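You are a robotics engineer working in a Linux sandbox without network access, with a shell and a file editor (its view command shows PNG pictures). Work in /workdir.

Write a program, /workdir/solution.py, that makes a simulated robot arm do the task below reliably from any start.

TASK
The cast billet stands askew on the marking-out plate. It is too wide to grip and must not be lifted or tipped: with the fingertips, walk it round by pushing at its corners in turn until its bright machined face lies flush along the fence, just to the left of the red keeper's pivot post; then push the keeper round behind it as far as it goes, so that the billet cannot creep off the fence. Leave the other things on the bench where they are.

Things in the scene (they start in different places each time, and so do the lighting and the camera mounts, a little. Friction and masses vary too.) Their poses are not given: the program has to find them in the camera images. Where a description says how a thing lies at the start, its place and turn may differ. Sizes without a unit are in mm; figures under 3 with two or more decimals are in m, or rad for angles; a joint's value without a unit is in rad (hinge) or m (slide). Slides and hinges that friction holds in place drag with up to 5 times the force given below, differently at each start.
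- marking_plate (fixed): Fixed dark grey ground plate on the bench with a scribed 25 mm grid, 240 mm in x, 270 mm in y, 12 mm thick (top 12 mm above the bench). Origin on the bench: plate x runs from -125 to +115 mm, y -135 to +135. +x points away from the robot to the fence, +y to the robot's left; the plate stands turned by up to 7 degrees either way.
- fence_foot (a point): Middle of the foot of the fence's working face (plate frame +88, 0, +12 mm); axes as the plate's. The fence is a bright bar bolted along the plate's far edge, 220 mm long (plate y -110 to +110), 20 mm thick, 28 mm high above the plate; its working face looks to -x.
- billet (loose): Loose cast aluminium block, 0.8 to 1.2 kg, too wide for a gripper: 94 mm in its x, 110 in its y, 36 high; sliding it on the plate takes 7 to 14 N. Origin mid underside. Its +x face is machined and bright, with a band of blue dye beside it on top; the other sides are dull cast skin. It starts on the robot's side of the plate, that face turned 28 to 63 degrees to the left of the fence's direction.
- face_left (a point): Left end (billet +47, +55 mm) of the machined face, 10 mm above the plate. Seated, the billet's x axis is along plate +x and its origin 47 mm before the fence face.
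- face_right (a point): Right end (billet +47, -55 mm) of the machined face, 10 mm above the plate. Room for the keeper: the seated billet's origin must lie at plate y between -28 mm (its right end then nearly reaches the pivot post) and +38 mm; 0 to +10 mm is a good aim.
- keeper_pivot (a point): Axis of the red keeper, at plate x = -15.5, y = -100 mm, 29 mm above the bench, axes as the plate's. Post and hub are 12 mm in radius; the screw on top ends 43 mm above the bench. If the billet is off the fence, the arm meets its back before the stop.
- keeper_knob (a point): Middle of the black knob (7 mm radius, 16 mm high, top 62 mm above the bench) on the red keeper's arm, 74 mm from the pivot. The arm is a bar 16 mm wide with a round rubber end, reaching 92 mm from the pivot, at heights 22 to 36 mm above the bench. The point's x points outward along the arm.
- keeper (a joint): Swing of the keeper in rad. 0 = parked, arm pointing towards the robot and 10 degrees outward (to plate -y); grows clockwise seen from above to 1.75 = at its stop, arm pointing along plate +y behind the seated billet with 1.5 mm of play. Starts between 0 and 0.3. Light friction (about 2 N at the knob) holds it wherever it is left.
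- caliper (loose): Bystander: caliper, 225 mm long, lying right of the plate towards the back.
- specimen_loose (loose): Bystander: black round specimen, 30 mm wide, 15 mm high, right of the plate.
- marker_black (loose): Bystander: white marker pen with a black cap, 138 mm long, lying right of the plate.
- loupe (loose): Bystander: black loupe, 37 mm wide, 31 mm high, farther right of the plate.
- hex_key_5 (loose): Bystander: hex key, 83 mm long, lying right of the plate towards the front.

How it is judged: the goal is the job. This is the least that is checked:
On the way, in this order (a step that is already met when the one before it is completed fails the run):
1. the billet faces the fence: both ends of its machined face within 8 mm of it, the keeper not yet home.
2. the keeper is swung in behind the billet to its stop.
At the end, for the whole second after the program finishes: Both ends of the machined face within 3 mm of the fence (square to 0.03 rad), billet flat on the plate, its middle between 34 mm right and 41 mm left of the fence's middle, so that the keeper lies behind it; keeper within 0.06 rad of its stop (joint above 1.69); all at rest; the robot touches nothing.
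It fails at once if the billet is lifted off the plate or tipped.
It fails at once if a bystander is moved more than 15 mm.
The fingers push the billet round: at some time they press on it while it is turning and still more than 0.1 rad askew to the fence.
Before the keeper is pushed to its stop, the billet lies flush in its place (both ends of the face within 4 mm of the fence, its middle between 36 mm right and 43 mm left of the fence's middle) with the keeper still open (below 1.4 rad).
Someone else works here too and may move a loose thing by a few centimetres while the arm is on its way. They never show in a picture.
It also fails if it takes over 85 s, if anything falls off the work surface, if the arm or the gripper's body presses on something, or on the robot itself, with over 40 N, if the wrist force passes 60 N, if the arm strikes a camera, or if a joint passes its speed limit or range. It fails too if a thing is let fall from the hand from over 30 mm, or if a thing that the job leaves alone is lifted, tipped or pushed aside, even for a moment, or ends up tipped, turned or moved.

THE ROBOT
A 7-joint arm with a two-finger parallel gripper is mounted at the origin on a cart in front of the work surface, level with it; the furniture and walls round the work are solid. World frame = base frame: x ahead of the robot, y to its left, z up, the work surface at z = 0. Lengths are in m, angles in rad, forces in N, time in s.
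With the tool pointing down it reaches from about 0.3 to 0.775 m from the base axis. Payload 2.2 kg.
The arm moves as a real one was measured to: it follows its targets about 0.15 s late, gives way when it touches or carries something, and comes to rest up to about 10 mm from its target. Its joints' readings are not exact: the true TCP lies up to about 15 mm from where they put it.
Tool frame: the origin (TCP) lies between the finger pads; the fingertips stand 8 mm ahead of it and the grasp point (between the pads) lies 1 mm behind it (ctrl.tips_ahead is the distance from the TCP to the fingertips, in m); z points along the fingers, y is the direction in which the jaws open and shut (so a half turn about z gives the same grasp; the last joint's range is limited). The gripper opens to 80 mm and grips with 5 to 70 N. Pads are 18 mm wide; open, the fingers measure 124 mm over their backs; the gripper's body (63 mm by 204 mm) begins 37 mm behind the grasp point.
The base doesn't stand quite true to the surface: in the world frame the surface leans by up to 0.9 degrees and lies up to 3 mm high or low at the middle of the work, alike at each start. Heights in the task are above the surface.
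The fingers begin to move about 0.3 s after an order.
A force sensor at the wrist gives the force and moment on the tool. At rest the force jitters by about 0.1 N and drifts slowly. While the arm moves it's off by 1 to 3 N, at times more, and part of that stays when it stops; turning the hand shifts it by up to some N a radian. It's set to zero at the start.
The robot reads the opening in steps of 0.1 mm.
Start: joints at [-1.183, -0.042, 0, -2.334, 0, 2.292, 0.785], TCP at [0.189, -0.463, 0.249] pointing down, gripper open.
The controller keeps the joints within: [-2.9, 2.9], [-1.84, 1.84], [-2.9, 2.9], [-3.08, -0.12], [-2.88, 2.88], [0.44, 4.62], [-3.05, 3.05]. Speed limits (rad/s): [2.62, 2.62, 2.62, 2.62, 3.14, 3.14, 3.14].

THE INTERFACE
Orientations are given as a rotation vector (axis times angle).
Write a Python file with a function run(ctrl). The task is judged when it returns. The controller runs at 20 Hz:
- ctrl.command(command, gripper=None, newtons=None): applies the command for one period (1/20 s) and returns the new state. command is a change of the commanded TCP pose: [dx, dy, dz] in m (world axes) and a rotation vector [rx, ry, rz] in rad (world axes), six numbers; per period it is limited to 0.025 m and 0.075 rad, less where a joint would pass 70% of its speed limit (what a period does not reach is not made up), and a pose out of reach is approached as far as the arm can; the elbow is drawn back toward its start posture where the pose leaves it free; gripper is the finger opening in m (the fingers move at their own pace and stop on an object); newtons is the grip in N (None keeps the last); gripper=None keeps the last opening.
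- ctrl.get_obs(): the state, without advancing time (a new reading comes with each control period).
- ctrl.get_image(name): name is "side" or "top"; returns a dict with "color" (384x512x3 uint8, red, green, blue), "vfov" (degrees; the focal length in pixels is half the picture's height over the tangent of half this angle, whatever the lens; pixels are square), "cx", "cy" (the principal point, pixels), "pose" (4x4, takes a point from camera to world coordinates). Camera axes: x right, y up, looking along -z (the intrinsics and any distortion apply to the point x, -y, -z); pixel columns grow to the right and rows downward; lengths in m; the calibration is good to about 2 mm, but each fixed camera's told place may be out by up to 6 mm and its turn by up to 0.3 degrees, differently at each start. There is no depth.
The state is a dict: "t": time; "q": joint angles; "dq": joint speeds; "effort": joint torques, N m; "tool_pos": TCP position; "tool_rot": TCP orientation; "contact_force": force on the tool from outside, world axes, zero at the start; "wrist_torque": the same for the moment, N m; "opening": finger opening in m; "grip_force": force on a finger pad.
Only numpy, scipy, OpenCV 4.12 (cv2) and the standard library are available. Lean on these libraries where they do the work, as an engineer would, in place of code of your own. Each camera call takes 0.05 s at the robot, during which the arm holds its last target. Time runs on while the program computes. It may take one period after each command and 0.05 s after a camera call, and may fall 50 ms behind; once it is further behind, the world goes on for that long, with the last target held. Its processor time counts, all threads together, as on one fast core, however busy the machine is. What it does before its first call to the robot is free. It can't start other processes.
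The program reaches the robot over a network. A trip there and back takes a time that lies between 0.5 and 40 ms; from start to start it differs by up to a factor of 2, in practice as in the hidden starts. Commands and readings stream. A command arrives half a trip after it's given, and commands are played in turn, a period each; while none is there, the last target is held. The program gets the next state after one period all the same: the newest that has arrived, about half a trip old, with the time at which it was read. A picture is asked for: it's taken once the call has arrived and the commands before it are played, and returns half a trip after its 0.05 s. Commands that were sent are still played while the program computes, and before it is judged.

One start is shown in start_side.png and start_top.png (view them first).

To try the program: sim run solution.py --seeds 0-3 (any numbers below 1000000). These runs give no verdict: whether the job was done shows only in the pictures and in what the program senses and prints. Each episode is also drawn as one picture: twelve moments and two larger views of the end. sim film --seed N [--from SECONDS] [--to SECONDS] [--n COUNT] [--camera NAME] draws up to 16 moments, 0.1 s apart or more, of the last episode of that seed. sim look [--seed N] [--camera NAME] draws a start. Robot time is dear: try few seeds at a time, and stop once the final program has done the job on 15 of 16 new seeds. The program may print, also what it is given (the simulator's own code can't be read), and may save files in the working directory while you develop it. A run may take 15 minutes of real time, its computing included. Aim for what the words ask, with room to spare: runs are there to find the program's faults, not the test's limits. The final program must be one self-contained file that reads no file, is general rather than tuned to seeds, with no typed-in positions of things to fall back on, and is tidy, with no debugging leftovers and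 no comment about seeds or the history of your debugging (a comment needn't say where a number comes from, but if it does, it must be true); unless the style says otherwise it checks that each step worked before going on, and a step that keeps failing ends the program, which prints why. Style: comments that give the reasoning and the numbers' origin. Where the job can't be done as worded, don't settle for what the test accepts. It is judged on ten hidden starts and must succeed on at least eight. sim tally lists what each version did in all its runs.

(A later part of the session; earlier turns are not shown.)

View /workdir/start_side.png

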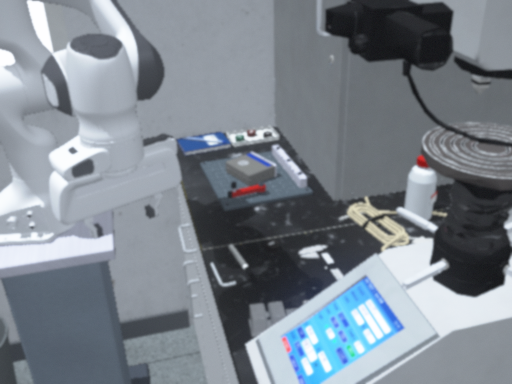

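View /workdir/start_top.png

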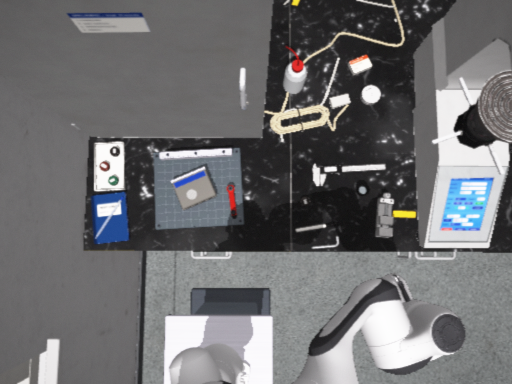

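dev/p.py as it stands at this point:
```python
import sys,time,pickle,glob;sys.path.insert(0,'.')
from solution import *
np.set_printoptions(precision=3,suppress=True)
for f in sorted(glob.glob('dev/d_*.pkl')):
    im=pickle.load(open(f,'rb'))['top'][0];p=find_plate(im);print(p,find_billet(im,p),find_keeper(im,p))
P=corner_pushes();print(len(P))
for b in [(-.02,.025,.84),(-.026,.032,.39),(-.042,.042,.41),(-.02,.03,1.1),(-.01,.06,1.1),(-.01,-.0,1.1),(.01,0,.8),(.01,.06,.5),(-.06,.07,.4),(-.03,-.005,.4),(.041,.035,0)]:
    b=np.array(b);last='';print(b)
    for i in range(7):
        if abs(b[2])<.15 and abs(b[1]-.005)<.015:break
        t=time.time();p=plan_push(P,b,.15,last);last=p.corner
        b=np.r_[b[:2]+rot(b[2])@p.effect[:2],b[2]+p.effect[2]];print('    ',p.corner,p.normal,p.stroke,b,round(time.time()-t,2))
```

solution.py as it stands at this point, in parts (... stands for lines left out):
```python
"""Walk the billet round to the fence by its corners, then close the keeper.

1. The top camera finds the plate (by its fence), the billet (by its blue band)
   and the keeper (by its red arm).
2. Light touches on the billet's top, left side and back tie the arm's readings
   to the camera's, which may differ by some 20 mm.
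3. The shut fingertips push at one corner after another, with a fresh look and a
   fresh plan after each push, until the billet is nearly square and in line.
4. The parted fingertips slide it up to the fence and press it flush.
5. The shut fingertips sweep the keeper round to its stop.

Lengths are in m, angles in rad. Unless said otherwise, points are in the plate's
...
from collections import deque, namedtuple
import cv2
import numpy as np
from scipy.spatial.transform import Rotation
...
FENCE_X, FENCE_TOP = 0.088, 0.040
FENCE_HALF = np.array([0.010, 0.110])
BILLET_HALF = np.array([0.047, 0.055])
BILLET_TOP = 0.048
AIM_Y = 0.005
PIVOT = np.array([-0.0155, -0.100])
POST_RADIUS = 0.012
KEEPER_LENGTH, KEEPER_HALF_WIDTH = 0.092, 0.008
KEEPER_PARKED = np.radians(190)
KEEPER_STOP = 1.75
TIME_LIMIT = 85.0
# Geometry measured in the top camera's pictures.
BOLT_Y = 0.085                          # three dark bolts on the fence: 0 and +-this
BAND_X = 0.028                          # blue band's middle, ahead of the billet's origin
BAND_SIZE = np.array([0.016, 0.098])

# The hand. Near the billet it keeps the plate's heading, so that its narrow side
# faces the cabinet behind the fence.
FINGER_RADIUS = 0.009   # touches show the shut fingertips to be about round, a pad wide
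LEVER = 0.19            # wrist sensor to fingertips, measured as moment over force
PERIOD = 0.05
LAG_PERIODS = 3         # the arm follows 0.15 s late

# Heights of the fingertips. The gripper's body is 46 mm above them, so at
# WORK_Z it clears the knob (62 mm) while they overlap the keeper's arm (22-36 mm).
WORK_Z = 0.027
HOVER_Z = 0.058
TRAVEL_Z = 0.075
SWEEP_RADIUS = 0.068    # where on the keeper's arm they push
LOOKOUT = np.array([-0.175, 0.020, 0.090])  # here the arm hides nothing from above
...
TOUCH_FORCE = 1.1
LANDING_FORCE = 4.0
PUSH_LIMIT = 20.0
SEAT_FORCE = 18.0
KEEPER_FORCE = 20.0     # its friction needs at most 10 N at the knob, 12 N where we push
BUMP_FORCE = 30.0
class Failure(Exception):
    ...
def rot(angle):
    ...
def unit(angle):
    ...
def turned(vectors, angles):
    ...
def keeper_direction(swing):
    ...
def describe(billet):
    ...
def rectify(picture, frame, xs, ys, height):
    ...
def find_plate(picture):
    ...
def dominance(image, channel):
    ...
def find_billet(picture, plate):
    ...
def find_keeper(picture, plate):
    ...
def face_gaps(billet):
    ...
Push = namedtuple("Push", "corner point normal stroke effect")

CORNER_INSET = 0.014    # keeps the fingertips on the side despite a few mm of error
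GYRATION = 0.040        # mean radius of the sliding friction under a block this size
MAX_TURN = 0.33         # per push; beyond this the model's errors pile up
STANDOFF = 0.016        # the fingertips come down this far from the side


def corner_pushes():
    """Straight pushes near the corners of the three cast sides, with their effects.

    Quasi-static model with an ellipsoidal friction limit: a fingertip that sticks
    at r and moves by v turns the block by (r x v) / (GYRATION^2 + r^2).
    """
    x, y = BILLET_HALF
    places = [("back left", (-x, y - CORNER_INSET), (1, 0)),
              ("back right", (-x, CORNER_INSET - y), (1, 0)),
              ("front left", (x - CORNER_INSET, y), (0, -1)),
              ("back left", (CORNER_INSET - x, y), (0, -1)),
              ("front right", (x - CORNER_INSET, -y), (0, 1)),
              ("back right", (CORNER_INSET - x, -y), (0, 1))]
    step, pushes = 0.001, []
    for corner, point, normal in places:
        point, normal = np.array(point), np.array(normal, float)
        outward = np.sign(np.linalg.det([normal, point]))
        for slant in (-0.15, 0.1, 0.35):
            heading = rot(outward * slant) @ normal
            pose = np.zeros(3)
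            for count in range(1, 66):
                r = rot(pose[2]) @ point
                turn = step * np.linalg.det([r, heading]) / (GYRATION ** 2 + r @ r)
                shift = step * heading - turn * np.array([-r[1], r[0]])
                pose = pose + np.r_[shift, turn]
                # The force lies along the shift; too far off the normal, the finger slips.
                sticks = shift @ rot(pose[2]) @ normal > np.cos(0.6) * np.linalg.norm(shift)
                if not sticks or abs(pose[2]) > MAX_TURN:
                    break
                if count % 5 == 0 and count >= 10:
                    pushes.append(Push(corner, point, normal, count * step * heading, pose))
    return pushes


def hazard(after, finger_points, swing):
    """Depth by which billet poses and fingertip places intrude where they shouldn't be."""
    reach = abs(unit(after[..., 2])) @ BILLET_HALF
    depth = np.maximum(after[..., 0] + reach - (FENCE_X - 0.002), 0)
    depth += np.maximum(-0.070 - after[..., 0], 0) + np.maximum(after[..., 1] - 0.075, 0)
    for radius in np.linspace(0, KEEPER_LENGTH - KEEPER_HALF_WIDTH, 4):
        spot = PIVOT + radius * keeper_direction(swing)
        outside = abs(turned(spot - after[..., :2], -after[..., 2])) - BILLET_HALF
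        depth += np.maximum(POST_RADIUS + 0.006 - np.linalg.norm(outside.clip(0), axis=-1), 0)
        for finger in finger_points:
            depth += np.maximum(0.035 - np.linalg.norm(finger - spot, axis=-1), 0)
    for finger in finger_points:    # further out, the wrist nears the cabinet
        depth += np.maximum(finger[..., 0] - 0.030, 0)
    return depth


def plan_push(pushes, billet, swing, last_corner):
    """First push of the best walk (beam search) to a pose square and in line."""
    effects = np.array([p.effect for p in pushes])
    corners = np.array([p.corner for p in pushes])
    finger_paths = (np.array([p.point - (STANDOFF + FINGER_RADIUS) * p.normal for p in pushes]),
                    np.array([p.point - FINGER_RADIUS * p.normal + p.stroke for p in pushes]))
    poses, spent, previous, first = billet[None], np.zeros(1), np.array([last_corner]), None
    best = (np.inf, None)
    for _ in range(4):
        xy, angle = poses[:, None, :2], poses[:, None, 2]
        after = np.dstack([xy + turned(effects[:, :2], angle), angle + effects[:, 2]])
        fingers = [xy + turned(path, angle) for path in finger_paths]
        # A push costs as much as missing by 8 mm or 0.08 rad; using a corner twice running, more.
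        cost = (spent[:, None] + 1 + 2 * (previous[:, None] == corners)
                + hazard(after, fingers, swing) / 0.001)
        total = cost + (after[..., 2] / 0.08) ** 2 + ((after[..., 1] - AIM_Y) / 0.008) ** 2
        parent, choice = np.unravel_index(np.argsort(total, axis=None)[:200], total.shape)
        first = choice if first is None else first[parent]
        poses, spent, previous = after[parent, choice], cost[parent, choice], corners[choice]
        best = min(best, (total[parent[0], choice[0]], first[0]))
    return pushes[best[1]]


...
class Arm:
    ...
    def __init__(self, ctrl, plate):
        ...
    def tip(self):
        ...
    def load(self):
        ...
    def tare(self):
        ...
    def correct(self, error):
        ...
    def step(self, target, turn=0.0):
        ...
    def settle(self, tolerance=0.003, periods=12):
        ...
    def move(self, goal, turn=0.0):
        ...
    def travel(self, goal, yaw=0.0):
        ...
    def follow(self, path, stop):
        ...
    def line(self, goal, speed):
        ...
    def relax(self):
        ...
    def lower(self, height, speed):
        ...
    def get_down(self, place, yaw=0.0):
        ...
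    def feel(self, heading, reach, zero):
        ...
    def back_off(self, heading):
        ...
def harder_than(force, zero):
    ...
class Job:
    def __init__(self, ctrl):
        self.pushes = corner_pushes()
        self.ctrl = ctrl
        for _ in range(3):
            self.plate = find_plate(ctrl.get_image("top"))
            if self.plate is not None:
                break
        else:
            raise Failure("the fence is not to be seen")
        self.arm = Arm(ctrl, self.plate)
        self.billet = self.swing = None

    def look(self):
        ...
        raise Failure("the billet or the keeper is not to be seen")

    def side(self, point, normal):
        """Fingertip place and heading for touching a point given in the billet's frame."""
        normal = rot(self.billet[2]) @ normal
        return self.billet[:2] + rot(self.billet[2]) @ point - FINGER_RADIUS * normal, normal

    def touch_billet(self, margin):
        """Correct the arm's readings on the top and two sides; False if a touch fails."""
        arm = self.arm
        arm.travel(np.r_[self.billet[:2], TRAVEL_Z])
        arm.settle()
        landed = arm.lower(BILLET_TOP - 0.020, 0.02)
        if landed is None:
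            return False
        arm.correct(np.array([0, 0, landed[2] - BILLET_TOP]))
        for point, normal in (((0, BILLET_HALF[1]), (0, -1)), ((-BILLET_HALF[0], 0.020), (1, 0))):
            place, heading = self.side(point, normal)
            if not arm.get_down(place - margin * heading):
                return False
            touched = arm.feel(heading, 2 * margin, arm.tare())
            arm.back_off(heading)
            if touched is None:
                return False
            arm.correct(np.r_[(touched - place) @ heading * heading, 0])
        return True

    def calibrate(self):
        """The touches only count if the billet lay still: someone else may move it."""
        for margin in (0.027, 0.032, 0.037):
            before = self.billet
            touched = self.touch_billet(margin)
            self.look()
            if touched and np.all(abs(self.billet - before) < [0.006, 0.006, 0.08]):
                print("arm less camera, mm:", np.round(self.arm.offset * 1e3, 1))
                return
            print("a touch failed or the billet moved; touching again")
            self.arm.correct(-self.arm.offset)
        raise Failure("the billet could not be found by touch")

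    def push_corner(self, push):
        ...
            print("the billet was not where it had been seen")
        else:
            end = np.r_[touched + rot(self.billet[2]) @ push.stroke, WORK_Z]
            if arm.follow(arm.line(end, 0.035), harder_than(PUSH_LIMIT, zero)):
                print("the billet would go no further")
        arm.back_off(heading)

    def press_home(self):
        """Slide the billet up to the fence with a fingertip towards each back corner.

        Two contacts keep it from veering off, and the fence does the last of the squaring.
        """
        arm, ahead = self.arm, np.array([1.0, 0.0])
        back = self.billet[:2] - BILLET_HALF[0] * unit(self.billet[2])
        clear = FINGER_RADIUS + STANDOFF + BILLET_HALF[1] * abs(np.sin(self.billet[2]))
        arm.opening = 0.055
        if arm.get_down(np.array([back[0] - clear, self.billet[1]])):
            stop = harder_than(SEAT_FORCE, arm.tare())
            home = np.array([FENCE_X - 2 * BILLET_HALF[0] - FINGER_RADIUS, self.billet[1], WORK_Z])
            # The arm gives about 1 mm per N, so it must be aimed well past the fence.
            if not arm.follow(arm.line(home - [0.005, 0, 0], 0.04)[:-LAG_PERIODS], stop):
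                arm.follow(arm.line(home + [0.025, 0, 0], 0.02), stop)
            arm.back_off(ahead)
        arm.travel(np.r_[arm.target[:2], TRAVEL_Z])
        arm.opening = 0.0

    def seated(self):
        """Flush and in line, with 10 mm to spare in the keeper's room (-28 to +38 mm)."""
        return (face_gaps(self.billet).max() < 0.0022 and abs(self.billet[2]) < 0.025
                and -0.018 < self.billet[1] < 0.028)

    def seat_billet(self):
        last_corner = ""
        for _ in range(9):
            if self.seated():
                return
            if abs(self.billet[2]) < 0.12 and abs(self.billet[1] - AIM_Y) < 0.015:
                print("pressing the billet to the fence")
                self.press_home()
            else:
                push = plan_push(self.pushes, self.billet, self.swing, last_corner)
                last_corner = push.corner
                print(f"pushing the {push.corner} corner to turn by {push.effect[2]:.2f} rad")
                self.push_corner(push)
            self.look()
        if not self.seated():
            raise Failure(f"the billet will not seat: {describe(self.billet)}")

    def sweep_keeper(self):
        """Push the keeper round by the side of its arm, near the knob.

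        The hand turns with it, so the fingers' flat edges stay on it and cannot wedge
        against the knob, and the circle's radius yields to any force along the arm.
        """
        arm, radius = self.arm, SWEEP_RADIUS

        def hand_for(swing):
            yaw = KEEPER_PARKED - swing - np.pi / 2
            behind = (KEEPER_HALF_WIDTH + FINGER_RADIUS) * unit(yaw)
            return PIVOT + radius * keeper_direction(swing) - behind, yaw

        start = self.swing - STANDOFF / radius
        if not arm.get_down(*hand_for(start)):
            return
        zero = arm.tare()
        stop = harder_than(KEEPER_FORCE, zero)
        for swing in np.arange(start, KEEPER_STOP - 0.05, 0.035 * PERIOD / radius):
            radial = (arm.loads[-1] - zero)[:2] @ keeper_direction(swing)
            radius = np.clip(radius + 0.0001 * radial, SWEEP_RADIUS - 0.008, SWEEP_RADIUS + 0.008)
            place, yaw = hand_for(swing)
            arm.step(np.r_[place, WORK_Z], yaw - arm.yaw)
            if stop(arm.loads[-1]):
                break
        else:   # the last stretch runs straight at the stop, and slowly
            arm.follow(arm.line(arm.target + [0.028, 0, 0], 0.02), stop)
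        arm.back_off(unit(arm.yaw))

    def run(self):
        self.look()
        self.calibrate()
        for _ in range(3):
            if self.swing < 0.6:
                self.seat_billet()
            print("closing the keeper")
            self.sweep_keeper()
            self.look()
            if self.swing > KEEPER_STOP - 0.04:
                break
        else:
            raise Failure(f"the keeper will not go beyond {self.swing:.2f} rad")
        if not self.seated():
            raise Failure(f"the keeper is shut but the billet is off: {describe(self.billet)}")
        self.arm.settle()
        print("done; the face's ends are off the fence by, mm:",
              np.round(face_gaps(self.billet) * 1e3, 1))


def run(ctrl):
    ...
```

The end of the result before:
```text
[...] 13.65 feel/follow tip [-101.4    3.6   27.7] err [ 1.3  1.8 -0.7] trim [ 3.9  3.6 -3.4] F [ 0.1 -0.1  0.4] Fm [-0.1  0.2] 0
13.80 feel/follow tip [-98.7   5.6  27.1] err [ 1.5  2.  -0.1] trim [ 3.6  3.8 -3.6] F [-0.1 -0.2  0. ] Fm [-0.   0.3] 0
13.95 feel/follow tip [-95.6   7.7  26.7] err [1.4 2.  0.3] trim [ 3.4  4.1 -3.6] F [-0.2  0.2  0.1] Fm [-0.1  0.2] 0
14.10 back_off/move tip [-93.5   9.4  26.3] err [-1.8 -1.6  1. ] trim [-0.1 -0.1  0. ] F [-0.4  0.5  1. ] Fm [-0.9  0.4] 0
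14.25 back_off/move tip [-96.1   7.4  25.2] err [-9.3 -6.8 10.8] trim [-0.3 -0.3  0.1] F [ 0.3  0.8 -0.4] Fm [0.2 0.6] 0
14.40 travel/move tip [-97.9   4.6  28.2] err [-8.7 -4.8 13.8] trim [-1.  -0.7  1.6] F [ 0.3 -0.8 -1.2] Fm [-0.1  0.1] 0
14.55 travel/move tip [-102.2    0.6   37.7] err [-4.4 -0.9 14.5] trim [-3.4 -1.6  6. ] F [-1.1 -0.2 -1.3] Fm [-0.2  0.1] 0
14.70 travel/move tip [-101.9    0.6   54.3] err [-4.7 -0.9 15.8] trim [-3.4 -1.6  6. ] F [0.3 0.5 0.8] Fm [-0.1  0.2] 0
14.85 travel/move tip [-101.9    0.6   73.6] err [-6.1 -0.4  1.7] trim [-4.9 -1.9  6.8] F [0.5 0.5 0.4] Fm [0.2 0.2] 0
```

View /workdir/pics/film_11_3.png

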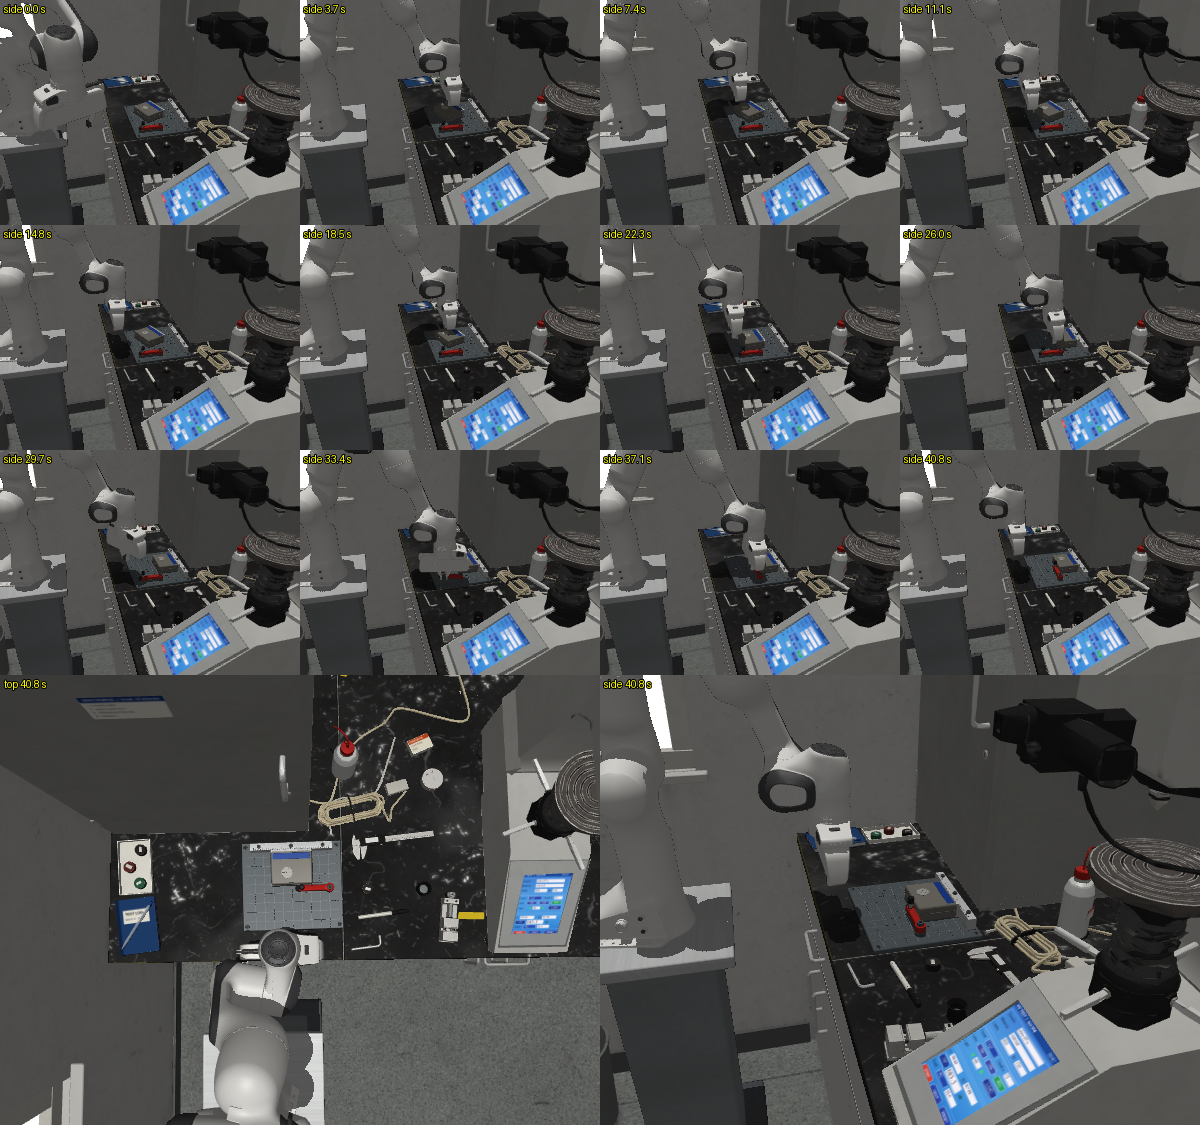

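```bash
cd /workdir; cat > dev/a3.py <<'E'
import pickle,sys,glob;sys.path.insert(0,'.')
from solution import *
from scipy.optimize import least_squares
rows=[];fs=sorted(glob.glob('dev/r_*.pkl'))
for k,f in enumerate(fs):
    log,ims=pickle.load(open(f,'rb'));pl=find_plate(ims[0][1])
    looks=[(t,find_billet(im,pl)) for t,im in ims]
    for i in range(1,len(log)):
        st,o=log[i-1][0],log[i-1][1]
        if 'back_off' in log[i][0] and 'back_off' not in st and 'sweep_keeper' not in st:
            b=[b for t,b in looks if t>o['t']][0];p=((o['tool_pos']-log[i][5])@log[i][6])[:2]
            l=rot(b[2]).T@(p-b[:2]);ax=np.argmax(abs(l)-BILLET_HALF);n=rot(b[2])[:,ax]*np.sign(l[ax])
            if 'press_home' in st:n=np.array([-1.,0]);d=-p[0]-.006
            else:d=abs(l[ax])-BILLET_HALF[ax]
            rows.append((k,n,d,st[-3:],l))
def res(x):return np.array([d-abs(n)@x[:2]-n@x[2+2*k:4+2*k] for k,n,d,_,_ in rows])*1e3
r=least_squares(res,np.zeros(2+2*len(fs)));print(np.round(r.x*1e3,1))
for a,e in zip(rows,r.fun):print(a[0],a[1].round(2),a[3],(a[4]*1e3).round(),round(e,1))
E
python3 dev/a3.py
```

```text
[ 8.2 18.3  8.3 -9.7  0.2 -2.   4.2  1.3 10.4 -2.7  0.2 -2.  -0.4 -3.3]
0 [-0.39  0.92] ['feel', 'follow', 'step'] [-6. 63.] -0.1
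0 [-0.92 -0.39] ['feel', 'follow', 'step'] [-58.  10.] 0.1
0 [-0.06  1.  ] ['push_corner', 'follow', 'step'] [27. 64.] 0.1
0 [-1.  0.] ['press_home', 'follow', 'step'] [-47.  -2.] -0.0
1 [-0.73  0.68] ['feel', 'follow', 'step'] [-1. 71.] -0.6
1 [-0.68 -0.73] ['feel', 'follow', 'step'] [-67.  22.] -0.5
1 [-0.45  0.9 ] ['push_corner', 'follow', 'step'] [23. 73.] 0.1
1 [-1.   -0.09] ['push_corner', 'follow', 'step'] [-58.  32.] 0.9
1 [-1.  0.] ['press_home', 'follow', 'step'] [-55.   1.] -0.1
2 [-0.37  0.93] ['feel', 'follow', 'step'] [-3. 74.] -0.3
2 [-0.93 -0.37] ['feel', 'follow', 'step'] [-57.  29.] 0.2
2 [-0.07  1.  ] ['push_corner', 'follow', 'step'] [28. 75.] 0.3
2 [-1.  0.] ['press_home', 'follow', 'step'] [-51.  11.] -0.1
3 [-0.3   0.95] ['feel', 'follow', 'step'] [-2. 69.] -0.0
3 [-0.95 -0.3 ] ['feel', 'follow', 'step'] [-52.  25.] 0.5
3 [-0.03  1.  ] ['push_corner', 'follow', 'step'] [36. 71.] 0.2
3 [-1.  0.] ['press_home', 'follow', 'step'] [-45.   5.] -0.5
4 [-0.73  0.68] ['feel', 'follow', 'step'] [-4. 71.] -1.1
4 [-0.68 -0.73] ['feel', 'follow', 'step'] [-67.  24.] -0.4
4 [ 0.48 -0.88] ['push_corner', 'follow', 'step'] [-33. -77.] -0.0
4 [-0.3   0.95] ['push_corner', 'follow', 'step'] [21. 73.] 0.5
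4 [-1. -0.] ['push_corner', 'follow', 'step'] [-56.  38.] 1.4
4 [-1.  0.] ['press_home', 'follow', 'step'] [-55.  -2.] -0.5
5 [-0.57  0.82] ['feel', 'follow', 'step'] [-4. 73.] 0.4
5 [-0.82 -0.57] ['feel', 'follow', 'step'] [-67.  27.] 0.5
5 [-0.36  0.93] ['push_corner', 'follow', 'step'] [21. 72.] -0.1
5 [-1.   -0.07] ['push_corner', 'follow', 'step'] [-57.  41.] 0.3
5 [-1.  0.] ['press_home', 'follow', 'step'] [-56.   3.] -0.9
```

```bash
cd /workdir; python3 - <<'E'
s=open('solution.py').read()
def R(a,b):
    global s
    assert s.count(a)==1,(s.count(a),a)
    s=s.replace(a,b)
def between(a,b,new):
    global s
    i=s.index(a);j=s.index(b,i);s=s[:i]+new+s[j:]
between("FINGER_RADIUS = ","LEVER =","""FINGER_HALF = np.array([0.009, 0.018])  # shut fingers at the billet's top edge, measured by touch
""")
R("def hazard(",'''def finger_place(point, normal):
    """Where the hand stands when the fingers' leading edge is at `point` on a side."""
    return point - FINGER_HALF * np.clip(normal / 0.1, -1, 1)


def hazard(''')
R("0.035 - np.linalg.norm(finger","0.040 - np.linalg.norm(finger")
between("    finger_paths = (","    poses, spent","""    normals = np.array([p.normal for p in pushes])
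    stroke_ends = (np.array([p.point - STANDOFF * p.normal for p in pushes]),
                   np.array([p.point + p.stroke for p in pushes]))
""")
R("fingers = [xy + turned(path, angle) for path in finger_paths]","fingers = [finger_place(xy + turned(ends, angle), turned(normals, angle))\n                   for ends in stroke_ends]")
R("return self.billet[:2] + rot(self.billet[2]) @ point - FINGER_RADIUS * normal, normal","return finger_place(self.billet[:2] + rot(self.billet[2]) @ point, normal), normal")
s=s.replace("FINGER_RADIUS","FINGER_HALF[0]")
R("""        arm.travel(np.r_[self.billet[:2], TRAVEL_Z])
        arm.settle()
""","""        # Come from above, so that the arm's friction has settled and the touch doesn't drag.
        arm.travel(np.r_[self.billet[:2], TRAVEL_Z + 0.020])
        arm.move(np.r_[self.billet[:2], TRAVEL_Z - 0.005])
        arm.settle()
""")
R("[0.006, 0.006, 0.08]","[0.007, 0.007, 0.08]")
between("    def press_home","    def sweep_keeper",'''    def press_home(self):
        """Slide the billet up to the fence with a fingertip towards each back corner.

        Two contacts keep it from veering off, and the fence does the last of the
        squaring. True if the push ended against something solid.
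        """
        arm, y, solid = self.arm, self.billet[1], False
        back = self.billet[0] - abs(unit(self.billet[2])) @ BILLET_HALF
        arm.opening = 0.050
        if arm.get_down(np.array([back - FINGER_HALF[0] - STANDOFF, y])):
            stop = harder_than(SEAT_FORCE, arm.tare())
            home = np.array([FENCE_X - 2 * BILLET_HALF[0] - FINGER_HALF[0], y, WORK_Z])
            # The arm gives about 1 mm per N, so it must be aimed well past the fence.
            solid = (arm.follow(arm.line(home - [0.006, 0, 0], 0.04)[:-LAG_PERIODS], stop)
                     or arm.follow(arm.line(home + [0.025, 0, 0], 0.02), stop))
            arm.back_off(unit(0.0))
        arm.move(np.r_[arm.target[:2], TRAVEL_Z])
        arm.opening = 0.0
        return solid

    def looks_seated(self):
        """Flush as far as 3 mm pixels can tell, and 10 mm inside the keeper's room."""
        return (face_gaps(self.billet).mean() < 0.002 and abs(self.billet[2]) < 0.035
                and -0.018 < self.billet[1] < 0.028)

    def seat_billet(self):
        # No push takes much more than half the turn, so the corners share it.
        most = max(0.55 * abs(self.billet[2]), 0.15)
        pushes = [push for push in self.pushes if abs(push.effect[2]) <= most]
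        last_corner = ""
        for _ in range(9):
            pressed = False
            if abs(self.billet[2]) < 0.12 and abs(self.billet[1] - AIM_Y) < 0.015:
                print("pressing the billet to the fence")
                pressed = self.press_home()
            else:
                push = plan_push(pushes, self.billet, self.swing, last_corner)
                last_corner = push.corner
                print(f"pushing the {push.corner} corner to turn by {push.effect[2]:.2f} rad")
                self.push_corner(push)
            self.look()
            if pressed and self.looks_seated():
                return
        raise Failure(f"the billet will not seat: {describe(self.billet)}")

''')
R("""        for _ in range(3):
            if self.swing < 0.6:
                self.seat_billet()
            print("closing""","""        self.seat_billet()
        for _ in range(3):
            if self.swing < 0.6 and not self.looks_seated():    # moved by someone else
                self.seat_billet()
            print("closing""")
R("if not self.seated():","if not self.looks_seated():")
open('solution.py','w').write(s)
E
cat > dev/p.py <<'E'
import sys,time,pickle,glob;sys.path.insert(0,'.')
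from solution import *
np.set_printoptions(precision=3,suppress=True)
P0=corner_pushes();rng=np.random.default_rng(0)
for rngs in ([(-.045,0),(.02,.05),(.28,1.1)],[(-.075,.015),(-.005,.08),(.2,1.2)]):
  N=[];bad=0
  for k in range(80):
    b=np.array([rng.uniform(*r) for r in rngs]);b0=b.copy();last='';seq=[]
    if b[0]+abs(unit(b[2]))@BILLET_HALF>.088:continue
    P=[p for p in P0 if abs(p.effect[2])<=max(.15,.55*b[2])]
    for i in range(9):
        if abs(b[2])<.12 and abs(b[1]-.005)<.015:break
        p=plan_push(P,b,.15,last);last=p.corner;e=p.effect*(1+.1*rng.normal(size=3))+[*rng.normal(size=2)*.002,0]
        b=np.r_[b[:2]+rot(b[2])@e[:2],b[2]+e[2]];seq.append((p.corner,b.round(3).tolist()))
    N.append(i)
    if i>4 or i<2:print(b0,seq)
  print(np.bincount(N))
E
python3 dev/p.py
```

```text
[ 0  0 45 28  7]
[-0.061  0.01   1.044] [('back left', [-0.032, 0.02, 0.758]), ('front left', [-0.025, 0.006, 0.617]), ('back left', [-0.014, 0.011, 0.291]), ('front left', [-0.016, 0.007, 0.2]), ('back left', [-0.007, 0.007, 0.006])]
[-0.045  0.036  0.227] [('front left', [-0.052, 0.008, 0.068])]
[-0.035 -0.004  0.26 ] [('back left', [-0.029, -0.007, 0.115])]
[-0.016  0.021  1.197] [('back left', [-0.004, 0.035, 0.858]), ('front left', [0.002, 0.013, 0.492]), ('back left', [0.013, 0.019, 0.226]), ('front left', [0.012, 0.011, 0.159]), ('back left', [0.027, 0.001, -0.023])]
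[-0.007  0.04   0.211] [('front left', [-0.015, 0.019, 0.088])]
[-0.052  0.04   0.213] [('front left', [-0.059, 0.009, 0.051])]
[ 0  4 26 32 16  2]
```

```bash
cd /workdir; cat solution.py dev/wrap.py > dev/s.py; sim run dev/s.py --seeds 5-8
cat > dev/stress.py <<'E'

_fb=find_billet;_n=[0]
def find_billet(p,pl):
    b=_fb(p,pl);_n[0]+=1
    if _n[0]==WHICH:
        b=b+np.r_[rot(b[2])@SHIFT,0];print('STALE')
    return b
E
(cat solution.py; echo "WHICH=1;SHIFT=[0,-.032]"; cat dev/stress.py dev/wrap.py) > dev/s1.py; sim run dev/s1.py --seeds 0
(cat solution.py; echo "WHICH=3;SHIFT=[.03,-.02]"; cat dev/stress.py dev/wrap.py) > dev/s2.py; sim run dev/s2.py --seeds 2
```

```text
seed 5: ran (40.46 s)
  peaks (forces smoothed over 0.04 s; joint_speed as a share of its limit): {'wrist_N': 20.05, 'joint_speed': 0.48}
  printed:
    2.5 s: billet x -24.1 mm, y 22.6 mm, 0.218 rad; keeper 0.021 rad
    15.5 s: billet x -23.0 mm, y 21.8 mm, 0.215 rad; keeper 0.021 rad
    arm less camera, mm: [ 6.8 -1.9  3.8]
    pushing the front left corner to turn by -0.15 rad
    21.4 s: billet x -25.0 mm, y 5.3 mm, 0.067 rad; keeper 0.021 rad
    pressing the billet to the fence
    28.2 s: billet x 40.8 mm, y 1.8 mm, -0.010 rad; keeper 0.021 rad
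    closing the keeper
    38.5 s: billet x 40.8 mm, y 1.7 mm, -0.010 rad; keeper 1.752 rad
    done; the face's ends are off the fence by, mm: [-0.3  0.8]
    /workdir/dev/r_1799217437640.pkl
seed 6: ran (59.32 s)
  peaks (forces smoothed over 0.04 s; joint_speed as a share of its limit): {'wrist_N': 20.8, 'joint_speed': 0.49}
  printed:
    3.0 s: billet x -32.3 mm, y 58.0 mm, 1.071 rad; keeper 0.194 rad
    16.1 s: billet x -31.5 mm, y 58.5 mm, 1.063 rad; keeper 0.194 rad
    arm less camera, mm: [7.5 1.9 4.4]
    pushing the front left corner to turn by -0.31 rad
    22.9 s: billet x -7.1 mm, y 18.0 mm, 0.728 rad; keeper 0.193 rad
    pushing the back right corner to turn by -0.21 rad
    29.3 s: billet x -17.8 mm, y 51.4 mm, 0.555 rad; keeper 0.194 rad
    pushing the front left corner to turn by -0.28 rad
    36.0 s: billet x -15.7 mm, y 8.7 mm, 0.256 rad; keeper 0.194 rad
    pushing the back left corner to turn by -0.28 rad
    41.5 s: billet x 4.4 mm, y 5.8 mm, -0.007 rad; keeper 0.194 rad
    pressing the billet to the fence
    47.7 s: billet x 41.4 mm, y 5.0 mm, -0.000 rad; keeper 0.194 rad
    closing the keeper
    57.4 s: billet x 41.4 mm, y 4.9 mm, -0.000 rad; keeper 1.748 rad
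    done; the face's ends are off the fence by, mm: [-0.4 -0.4]
    /workdir/dev/r_1799217475007.pkl
seed 7: ran (38.21 s)
  peaks (forces smoothed over 0.04 s; joint_speed as a share of its limit): {'wrist_N': 10.08, 'joint_speed': 0.32}
  printed:
    3.0 s: billet x -35.8 mm, y 10.4 mm, 1.146 rad; keeper 0.239 rad
    the fingertips landed on something; looking again
    14.2 s: billet x -35.4 mm, y 10.3 mm, 1.142 rad; keeper 0.239 rad
    a touch failed or the billet moved; touching again
    the fingertips landed on something; looking again
    25.5 s: billet x -34.1 mm, y 9.8 mm, 1.142 rad; keeper 0.239 rad
    a touch failed or the billet moved; touching again
    the fingertips landed on something; looking again
    36.9 s: billet x -33.2 mm, y 9.5 mm, 1.144 rad; keeper 0.237 rad
    a touch failed or the billet moved; touching again
    stopped: the billet could not be found by touch
    /workdir/dev/r_1799217430450.pkl
seed 8: ran (52.32 s)
  peaks (forces smoothed over 0.04 s; joint_speed as a share of its limit): {'wrist_N': 20.19, 'joint_speed': 0.49}
  printed:
    3.0 s: billet x -18.9 mm, y 40.5 mm, 0.972 rad; keeper 0.021 rad
    16.1 s: billet x -17.8 mm, y 40.8 mm, 0.967 rad; keeper 0.021 rad
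    arm less camera, mm: [7.4 1.1 4.3]
    pushing the back left corner to turn by -0.33 rad
    21.8 s: billet x 1.6 mm, y 53.3 mm, 0.658 rad; keeper 0.021 rad
    pushing the front left corner to turn by -0.31 rad
    28.8 s: billet x 8.5 mm, y 6.1 mm, 0.330 rad; keeper 0.021 rad
    pushing the back left corner to turn by -0.33 rad
    34.6 s: billet x 31.9 mm, y 4.0 mm, 0.017 rad; keeper 0.022 rad
    pressing the billet to the fence
    40.2 s: billet x 41.1 mm, y 1.1 mm, -0.003 rad; keeper 0.021 rad
    closing the keeper
    50.4 s: billet x 41.1 mm, y 1.2 mm, -0.002 rad; keeper 1.749 rad
    done; the face's ends are off the fence by, mm: [-0.3  0. ]
    /workdir/dev/r_1799217472120.pkl
seed 5 drawn, picture: /workdir/pics/film_15_5.png
seed 6 drawn, picture: /workdir/pics/film_15_6.png
seed 7 drawn, picture: /workdir/pics/film_15_7.png
seed 8 drawn, picture: /workdir/pics/film_15_8.png
4 run
seed 0: ran (64.36 s)
  peaks (forces smoothed over 0.04 s; joint_speed as a share of its limit): {'wrist_N': 19.58, 'joint_speed': 0.5}
  printed:
    STALE
    3.0 s: billet x 4.0 mm, y 3.1 mm, 0.841 rad; keeper 0.166 rad
    14.8 s: billet x -18.4 mm, y 23.9 mm, 0.836 rad; keeper 0.166 rad
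    a touch failed or the billet moved; touching again
    28.2 s: billet x -17.8 mm, y 24.2 mm, 0.832 rad; keeper 0.166 rad
    arm less camera, mm: [ 2.3 -1.2  4.5]
    pushing the back right corner to turn by -0.24 rad
    34.3 s: billet x -27.0 mm, y 35.4 mm, 0.609 rad; keeper 0.167 rad
    pushing the back left corner to turn by -0.29 rad
    40.0 s: billet x 6.0 mm, y 36.8 mm, 0.329 rad; keeper 0.166 rad
    pushing the front left corner to turn by -0.32 rad
    46.6 s: billet x 3.6 mm, y 7.9 mm, 0.015 rad; keeper 0.166 rad
    pressing the billet to the fence
    52.8 s: billet x 41.1 mm, y 6.1 mm, -0.005 rad; keeper 0.166 rad
    closing the keeper
    62.4 s: billet x 41.1 mm, y 6.1 mm, -0.005 rad; keeper 1.740 rad
    done; the face's ends are off the fence by, mm: [-0.4  0.1]
    /workdir/dev/r_1799217613371.pkl
seed 0 drawn, picture: /workdir/pics/film_16_0.png
1 run
seed 2: ran (56.47 s)
  peaks (forces smoothed over 0.04 s; joint_speed as a share of its limit): {'wrist_N': 18.95, 'joint_speed': 0.49}
  printed:
    3.0 s: billet x -32.1 mm, y 29.8 mm, 0.624 rad; keeper 0.095 rad
    15.8 s: billet x -29.6 mm, y 29.5 mm, 0.613 rad; keeper 0.096 rad
    arm less camera, mm: [ 2.5 -3.5  4.2]
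    pushing the back left corner to turn by -0.32 rad
    STALE
    21.2 s: billet x 19.0 mm, y 26.3 mm, 0.310 rad; keeper 0.096 rad
    pushing the front left corner to turn by -0.09 rad
    the billet was not where it had been seen
    27.0 s: billet x -15.7 mm, y 36.2 mm, 0.309 rad; keeper 0.095 rad
    pushing the back left corner to turn by -0.13 rad
    32.0 s: billet x -3.6 mm, y 35.7 mm, 0.168 rad; keeper 0.095 rad
    pushing the front left corner to turn by -0.18 rad
    38.4 s: billet x -12.9 mm, y 7.4 mm, -0.025 rad; keeper 0.095 rad
    pressing the billet to the fence
    44.9 s: billet x 41.9 mm, y 8.0 mm, -0.001 rad; keeper 0.095 rad
    closing the keeper
    54.5 s: billet x 41.9 mm, y 8.0 mm, -0.001 rad; keeper 1.758 rad
    done; the face's ends are off the fence by, mm: [-1.  -0.9]
    /workdir/dev/r_1799217725623.pkl
seed 2 drawn, picture: /workdir/pics/film_17_2.png
1 run
```

```bash
cd /workdir; python3 - <<'E'
s=open('solution.py').read()
def R(a,b):
    global s
    assert s.count(a)==1,(s.count(a),a)
    s=s.replace(a,b)
def between(a,b,new):
    global s
    i=s.index(a);j=s.index(b,i);s=s[:i]+new+s[j:]
between("def hazard(","def plan_push",'''def keeper_spots(swing):
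    """Points along the keeper, from its pivot to the middle of its round end."""
    return PIVOT + np.outer(np.linspace(0, KEEPER_LENGTH - KEEPER_HALF_WIDTH, 5),
                            keeper_direction(swing))


def finger_hazard(places, swing):
    """Depth by which hand places come too near the keeper, or the wrist too near the cabinet."""
    nearest = np.min([np.linalg.norm(places - spot, axis=-1) for spot in keeper_spots(swing)], 0)
    return np.maximum(KEEPER_BERTH - nearest, 0) + np.maximum(places[..., 0] - FARTHEST_X, 0)


def billet_hazard(poses, swing):
    """Depth by which billet poses come too near the fence, the plate's edges or the keeper."""
    x, y, angle = np.moveaxis(poses, -1, 0)
    depth = np.maximum(x + abs(unit(angle)) @ BILLET_HALF - (FENCE_X - 0.002), 0)
    depth += np.maximum(-0.070 - x, 0) + np.maximum(y - 0.075, 0)
    for spot in keeper_spots(swing):
        outside = abs(turned(spot - poses[..., :2], -angle)) - BILLET_HALF
        depth += np.maximum(POST_RADIUS + 0.006 - np.linalg.norm(outside.clip(0), axis=-1), 0)
    return depth


''')
between("        fingers = [finger_place","        total = ",'''        hazard = billet_hazard(after, swing)
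        for ends in stroke_ends:
            places = finger_place(xy + turned(ends, angle), turned(normals, angle))
            hazard += finger_hazard(places, swing)
        # A push costs as much as a miss of 8 mm or 0.08 rad, or 1 mm of hazard;
        # using one corner twice running costs more.
        cost = spent[:, None] + 1 + 2 * (previous[:, None] == corners) + hazard / 0.001
''')
R("\n\n\ndef corner_pushes","""
KEEPER_BERTH = 0.042    # half a keeper (8 mm), a finger (22 mm) and 12 mm of error
FARTHEST_X = 0.030      # keeps the wrist off the cabinet that stands behind the fence


def corner_pushes""")
between("    def touch_billet","    def calibrate",'''    def end_to_touch(self, margin):
        """A place on the back, or on the front if the keeper crowds the back."""
        def hazard(side):
            place, heading = side
            return finger_hazard(place - (margin + 0.010) * heading, self.swing)

        x = BILLET_HALF[0]
        return min((self.side((-x, 0.020), (1, 0)), self.side((-x, 0.038), (1, 0)),
                    self.side((x, 0.030), (-1, 0))), key=hazard)

    def touch_billet(self, margin):
        """Correct the arm's readings on the top and two sides; False if a touch fails."""
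        arm = self.arm
        # Come from above, so that the arm's friction has settled and the touch doesn't drag.
        arm.travel(np.r_[self.billet[:2], TRAVEL_Z + 0.020])
        arm.move(np.r_[self.billet[:2], TRAVEL_Z - 0.005])
        arm.settle()
        landed = arm.lower(BILLET_TOP - 0.020, 0.02)
        if landed is None:
            return False
        arm.correct(np.array([0, 0, landed[2] - BILLET_TOP]))
        for place, heading in (self.side((0, BILLET_HALF[1]), (0, -1)), self.end_to_touch(margin)):
            if not arm.get_down(place - margin * heading):
                return False
            touched = arm.feel(heading, 2 * margin, arm.tare())
            arm.back_off(heading)
            if touched is None:
                return False
            arm.correct(np.r_[(touched - place) @ heading * heading, 0])
        return True

''')
R("Light touches on the billet's top, left side and back tie the arm's readings\n   to the camera's,","Light touches on the billet's top and two of its sides tie the arm's readings\n   to the camera's,")
open('solution.py','w').write(s)
E
cat >> dev/p.py <<'E'
j=Job.__new__(Job);j.swing=.3
for y in (0,.01,.03,.06):
  for x in (-.04,-.005):
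    out=[]
    for th in (.2,.5,.7,.8,.9,1.0,1.2):
        j.billet=np.array([x,y,th]);p,h=j.end_to_touch(.027);q=p-.027*h
        out.append('%s%3.0f/%3.0f'%('F' if h[0]<0 else 'B',1e3*min(np.linalg.norm(keeper_spots(.3)-q,axis=1)),q[0]*1e3))
    print(x,y,out)
E
python3 dev/p.py; cat solution.py dev/wrap.py > dev/s.py; sim run dev/s.py --seeds 7,9,10,11
```

```text
[ 0  0 45 28  7]
[-0.061  0.01   1.044] [('back left', [-0.032, 0.02, 0.758]), ('front left', [-0.025, 0.006, 0.617]), ('back left', [-0.014, 0.011, 0.291]), ('front left', [-0.016, 0.007, 0.2]), ('back left', [-0.007, 0.007, 0.006])]
[-0.045  0.036  0.227] [('front left', [-0.052, 0.008, 0.068])]
[-0.035 -0.004  0.26 ] [('back left', [-0.029, -0.007, 0.115])]
[-0.073 -0.002  1.177] [('back left', [-0.055, 0.009, 0.838]), ('front left', [-0.05, -0.002, 0.675]), ('back left', [-0.04, 0.001, 0.322]), ('front right', [-0.046, 0.005, 0.37]), ('back left', [-0.025, 0.005, 0.035])]
[ 0  2 27 32 17  2]
-0.04 0 ['B 81/-125', 'B 59/-124', 'B 44/-118', 'B 53/-128', 'B 45/-125', 'F195/-16', 'F194/-32']
-0.005 0 ['B 77/-90', 'B 55/-89', 'B 53/-95', 'B 45/-93', 'F199/ 26', 'F199/ 19', 'F199/  3']
-0.04 0.01 ['B 90/-125', 'B 68/-124', 'B 53/-118', 'B 45/-115', 'B 54/-125', 'F205/-16', 'F204/-32']
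-0.005 0.01 ['B 87/-90', 'B 64/-89', 'B 51/-83', 'B 55/-93', 'B 48/-90', 'F209/ 19', 'F209/  3']
-0.04 0.03 ['B110/-125', 'B 87/-124', 'B 72/-118', 'B 64/-115', 'B 57/-111', 'B 51/-106', 'F224/-32']
-0.005 0.03 ['B107/-90', 'B 84/-89', 'B 71/-83', 'B 65/-80', 'B 59/-76', 'B 53/-71', 'F229/  3']
-0.04 0.06 ['B139/-125', 'B116/-124', 'B101/-118', 'B 94/-115', 'B 87/-111', 'B 80/-106', 'B 70/-94']
-0.005 0.06 ['B137/-90', 'B114/-89', 'B100/-83', 'B 94/-80', 'B 89/-76', 'B 83/-71', 'B 75/-59']
seed 7: ran (58.37 s)
  peaks (forces smoothed over 0.04 s; joint_speed as a share of its limit): {'wrist_N': 19.85, 'joint_speed': 0.49}
  printed:
    3.0 s: billet x -35.8 mm, y 10.4 mm, 1.146 rad; keeper 0.239 rad
    15.8 s: billet x -35.9 mm, y 9.2 mm, 1.161 rad; keeper 0.239 rad
    arm less camera, mm: [ 3.9 -3.4  4.1]
    pushing the back left corner to turn by -0.33 rad
    21.7 s: billet x -18.2 mm, y 24.7 mm, 0.845 rad; keeper 0.239 rad
    pushing the back right corner to turn by -0.24 rad
    28.4 s: billet x -31.8 mm, y 60.7 mm, 0.605 rad; keeper 0.239 rad
    pushing the front left corner to turn by -0.31 rad
    35.1 s: billet x -25.4 mm, y 12.9 mm, 0.306 rad; keeper 0.239 rad
    pushing the back left corner to turn by -0.29 rad
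    40.9 s: billet x 7.5 mm, y 5.2 mm, 0.033 rad; keeper 0.239 rad
    pressing the billet to the fence
    47.2 s: billet x 41.1 mm, y 3.2 mm, -0.003 rad; keeper 0.239 rad
    closing the keeper
    56.4 s: billet x 41.1 mm, y 3.2 mm, -0.003 rad; keeper 1.735 rad
    done; the face's ends are off the fence by, mm: [-0.2  0. ]
    /workdir/dev/r_1799217937945.pkl
seed 9: ran (56.28 s, 0.06 s of it while the program computed)
  peaks (forces smoothed over 0.04 s; joint_speed as a share of its limit): {'wrist_N': 20.58, 'joint_speed': 0.48}
  printed:
    2.6 s: billet x -7.6 mm, y 20.4 mm, 1.208 rad; keeper 0.030 rad
    15.1 s: billet x -5.4 mm, y 21.0 mm, 1.189 rad; keeper 0.030 rad
    arm less camera, mm: [-0.7 -3.6  4. ]
    pushing the front left corner to turn by -0.24 rad
    20.9 s: billet x 7.2 mm, y 12.4 mm, 0.951 rad; keeper 0.030 rad
    pushing the back left corner to turn by -0.32 rad
    26.6 s: billet x 18.2 mm, y 23.1 mm, 0.650 rad; keeper 0.030 rad
    pushing the front left corner to turn by -0.32 rad
    33.1 s: billet x 24.4 mm, y -4.4 mm, 0.307 rad; keeper 0.030 rad
    pushing the back left corner to turn by -0.32 rad
    38.9 s: billet x 40.0 mm, y -2.8 mm, -0.001 rad; keeper 0.030 rad
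    pressing the billet to the fence
    44.3 s: billet x 41.7 mm, y -2.8 mm, -0.013 rad; keeper 0.030 rad
    closing the keeper
    54.3 s: billet x 41.7 mm, y -2.8 mm, -0.012 rad; keeper 1.743 rad
    done; the face's ends are off the fence by, mm: [-1.4  0. ]
    /workdir/dev/r_1799217945071.pkl
seed 10: ran (49.87 s)
  peaks (forces smoothed over 0.04 s; joint_speed as a share of its limit): {'wrist_N': 19.84, 'joint_speed': 0.48}
  printed:
    2.5 s: billet x -19.8 mm, y 18.5 mm, 0.780 rad; keeper 0.136 rad
    15.6 s: billet x -17.8 mm, y 18.0 mm, 0.772 rad; keeper 0.136 rad
    arm less camera, mm: [ 7.3 -4.9  3.9]
    pushing the back left corner to turn by -0.26 rad
    20.9 s: billet x -6.9 mm, y 26.2 mm, 0.518 rad; keeper 0.136 rad
    pushing the front left corner to turn by -0.19 rad
    26.9 s: billet x -3.3 mm, y 6.9 mm, 0.324 rad; keeper 0.136 rad
    pushing the back left corner to turn by -0.33 rad
    32.6 s: billet x 20.6 mm, y 5.6 mm, 0.014 rad; keeper 0.136 rad
    pressing the billet to the fence
    38.4 s: billet x 40.8 mm, y 4.5 mm, -0.010 rad; keeper 0.137 rad
    closing the keeper
    47.9 s: billet x 40.8 mm, y 4.5 mm, -0.011 rad; keeper 1.749 rad
    done; the face's ends are off the fence by, mm: [-0.4  0.8]
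    /workdir/dev/r_1799217922690.pkl
seed 11: ran (51.32 s)
  peaks (forces smoothed over 0.04 s; joint_speed as a share of its limit): {'wrist_N': 20.49, 'joint_speed': 0.49}
  printed:
    2.5 s: billet x -45.4 mm, y 56.7 mm, 0.349 rad; keeper 0.288 rad
    15.8 s: billet x -44.2 mm, y 56.3 mm, 0.347 rad; keeper 0.288 rad
    arm less camera, mm: [13.9  1.2  3.9]
    pushing the front left corner to turn by -0.18 rad
    22.1 s: billet x -47.5 mm, y 25.3 mm, 0.139 rad; keeper 0.288 rad
    pushing the back left corner to turn by 0.04 rad
    27.2 s: billet x -43.6 mm, y 18.0 mm, 0.197 rad; keeper 0.288 rad
    pushing the front left corner to turn by -0.19 rad
    33.0 s: billet x -44.2 mm, y 4.8 mm, 0.025 rad; keeper 0.288 rad
    pressing the billet to the fence
    40.3 s: billet x 41.4 mm, y 3.2 mm, -0.002 rad; keeper 0.288 rad
    closing the keeper
    49.4 s: billet x 41.4 mm, y 3.2 mm, -0.002 rad; keeper 1.770 rad
    done; the face's ends are off the fence by, mm: [-0.6 -0.3]
    /workdir/dev/r_1799217933417.pkl
seed 7 drawn, picture: /workdir/pics/film_21_7.png
seed 9 drawn, picture: /workdir/pics/film_21_9.png
seed 10 drawn, picture: /workdir/pics/film_21_10.png
seed 11 drawn, picture: /workdir/pics/film_21_11.png
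4 run
```

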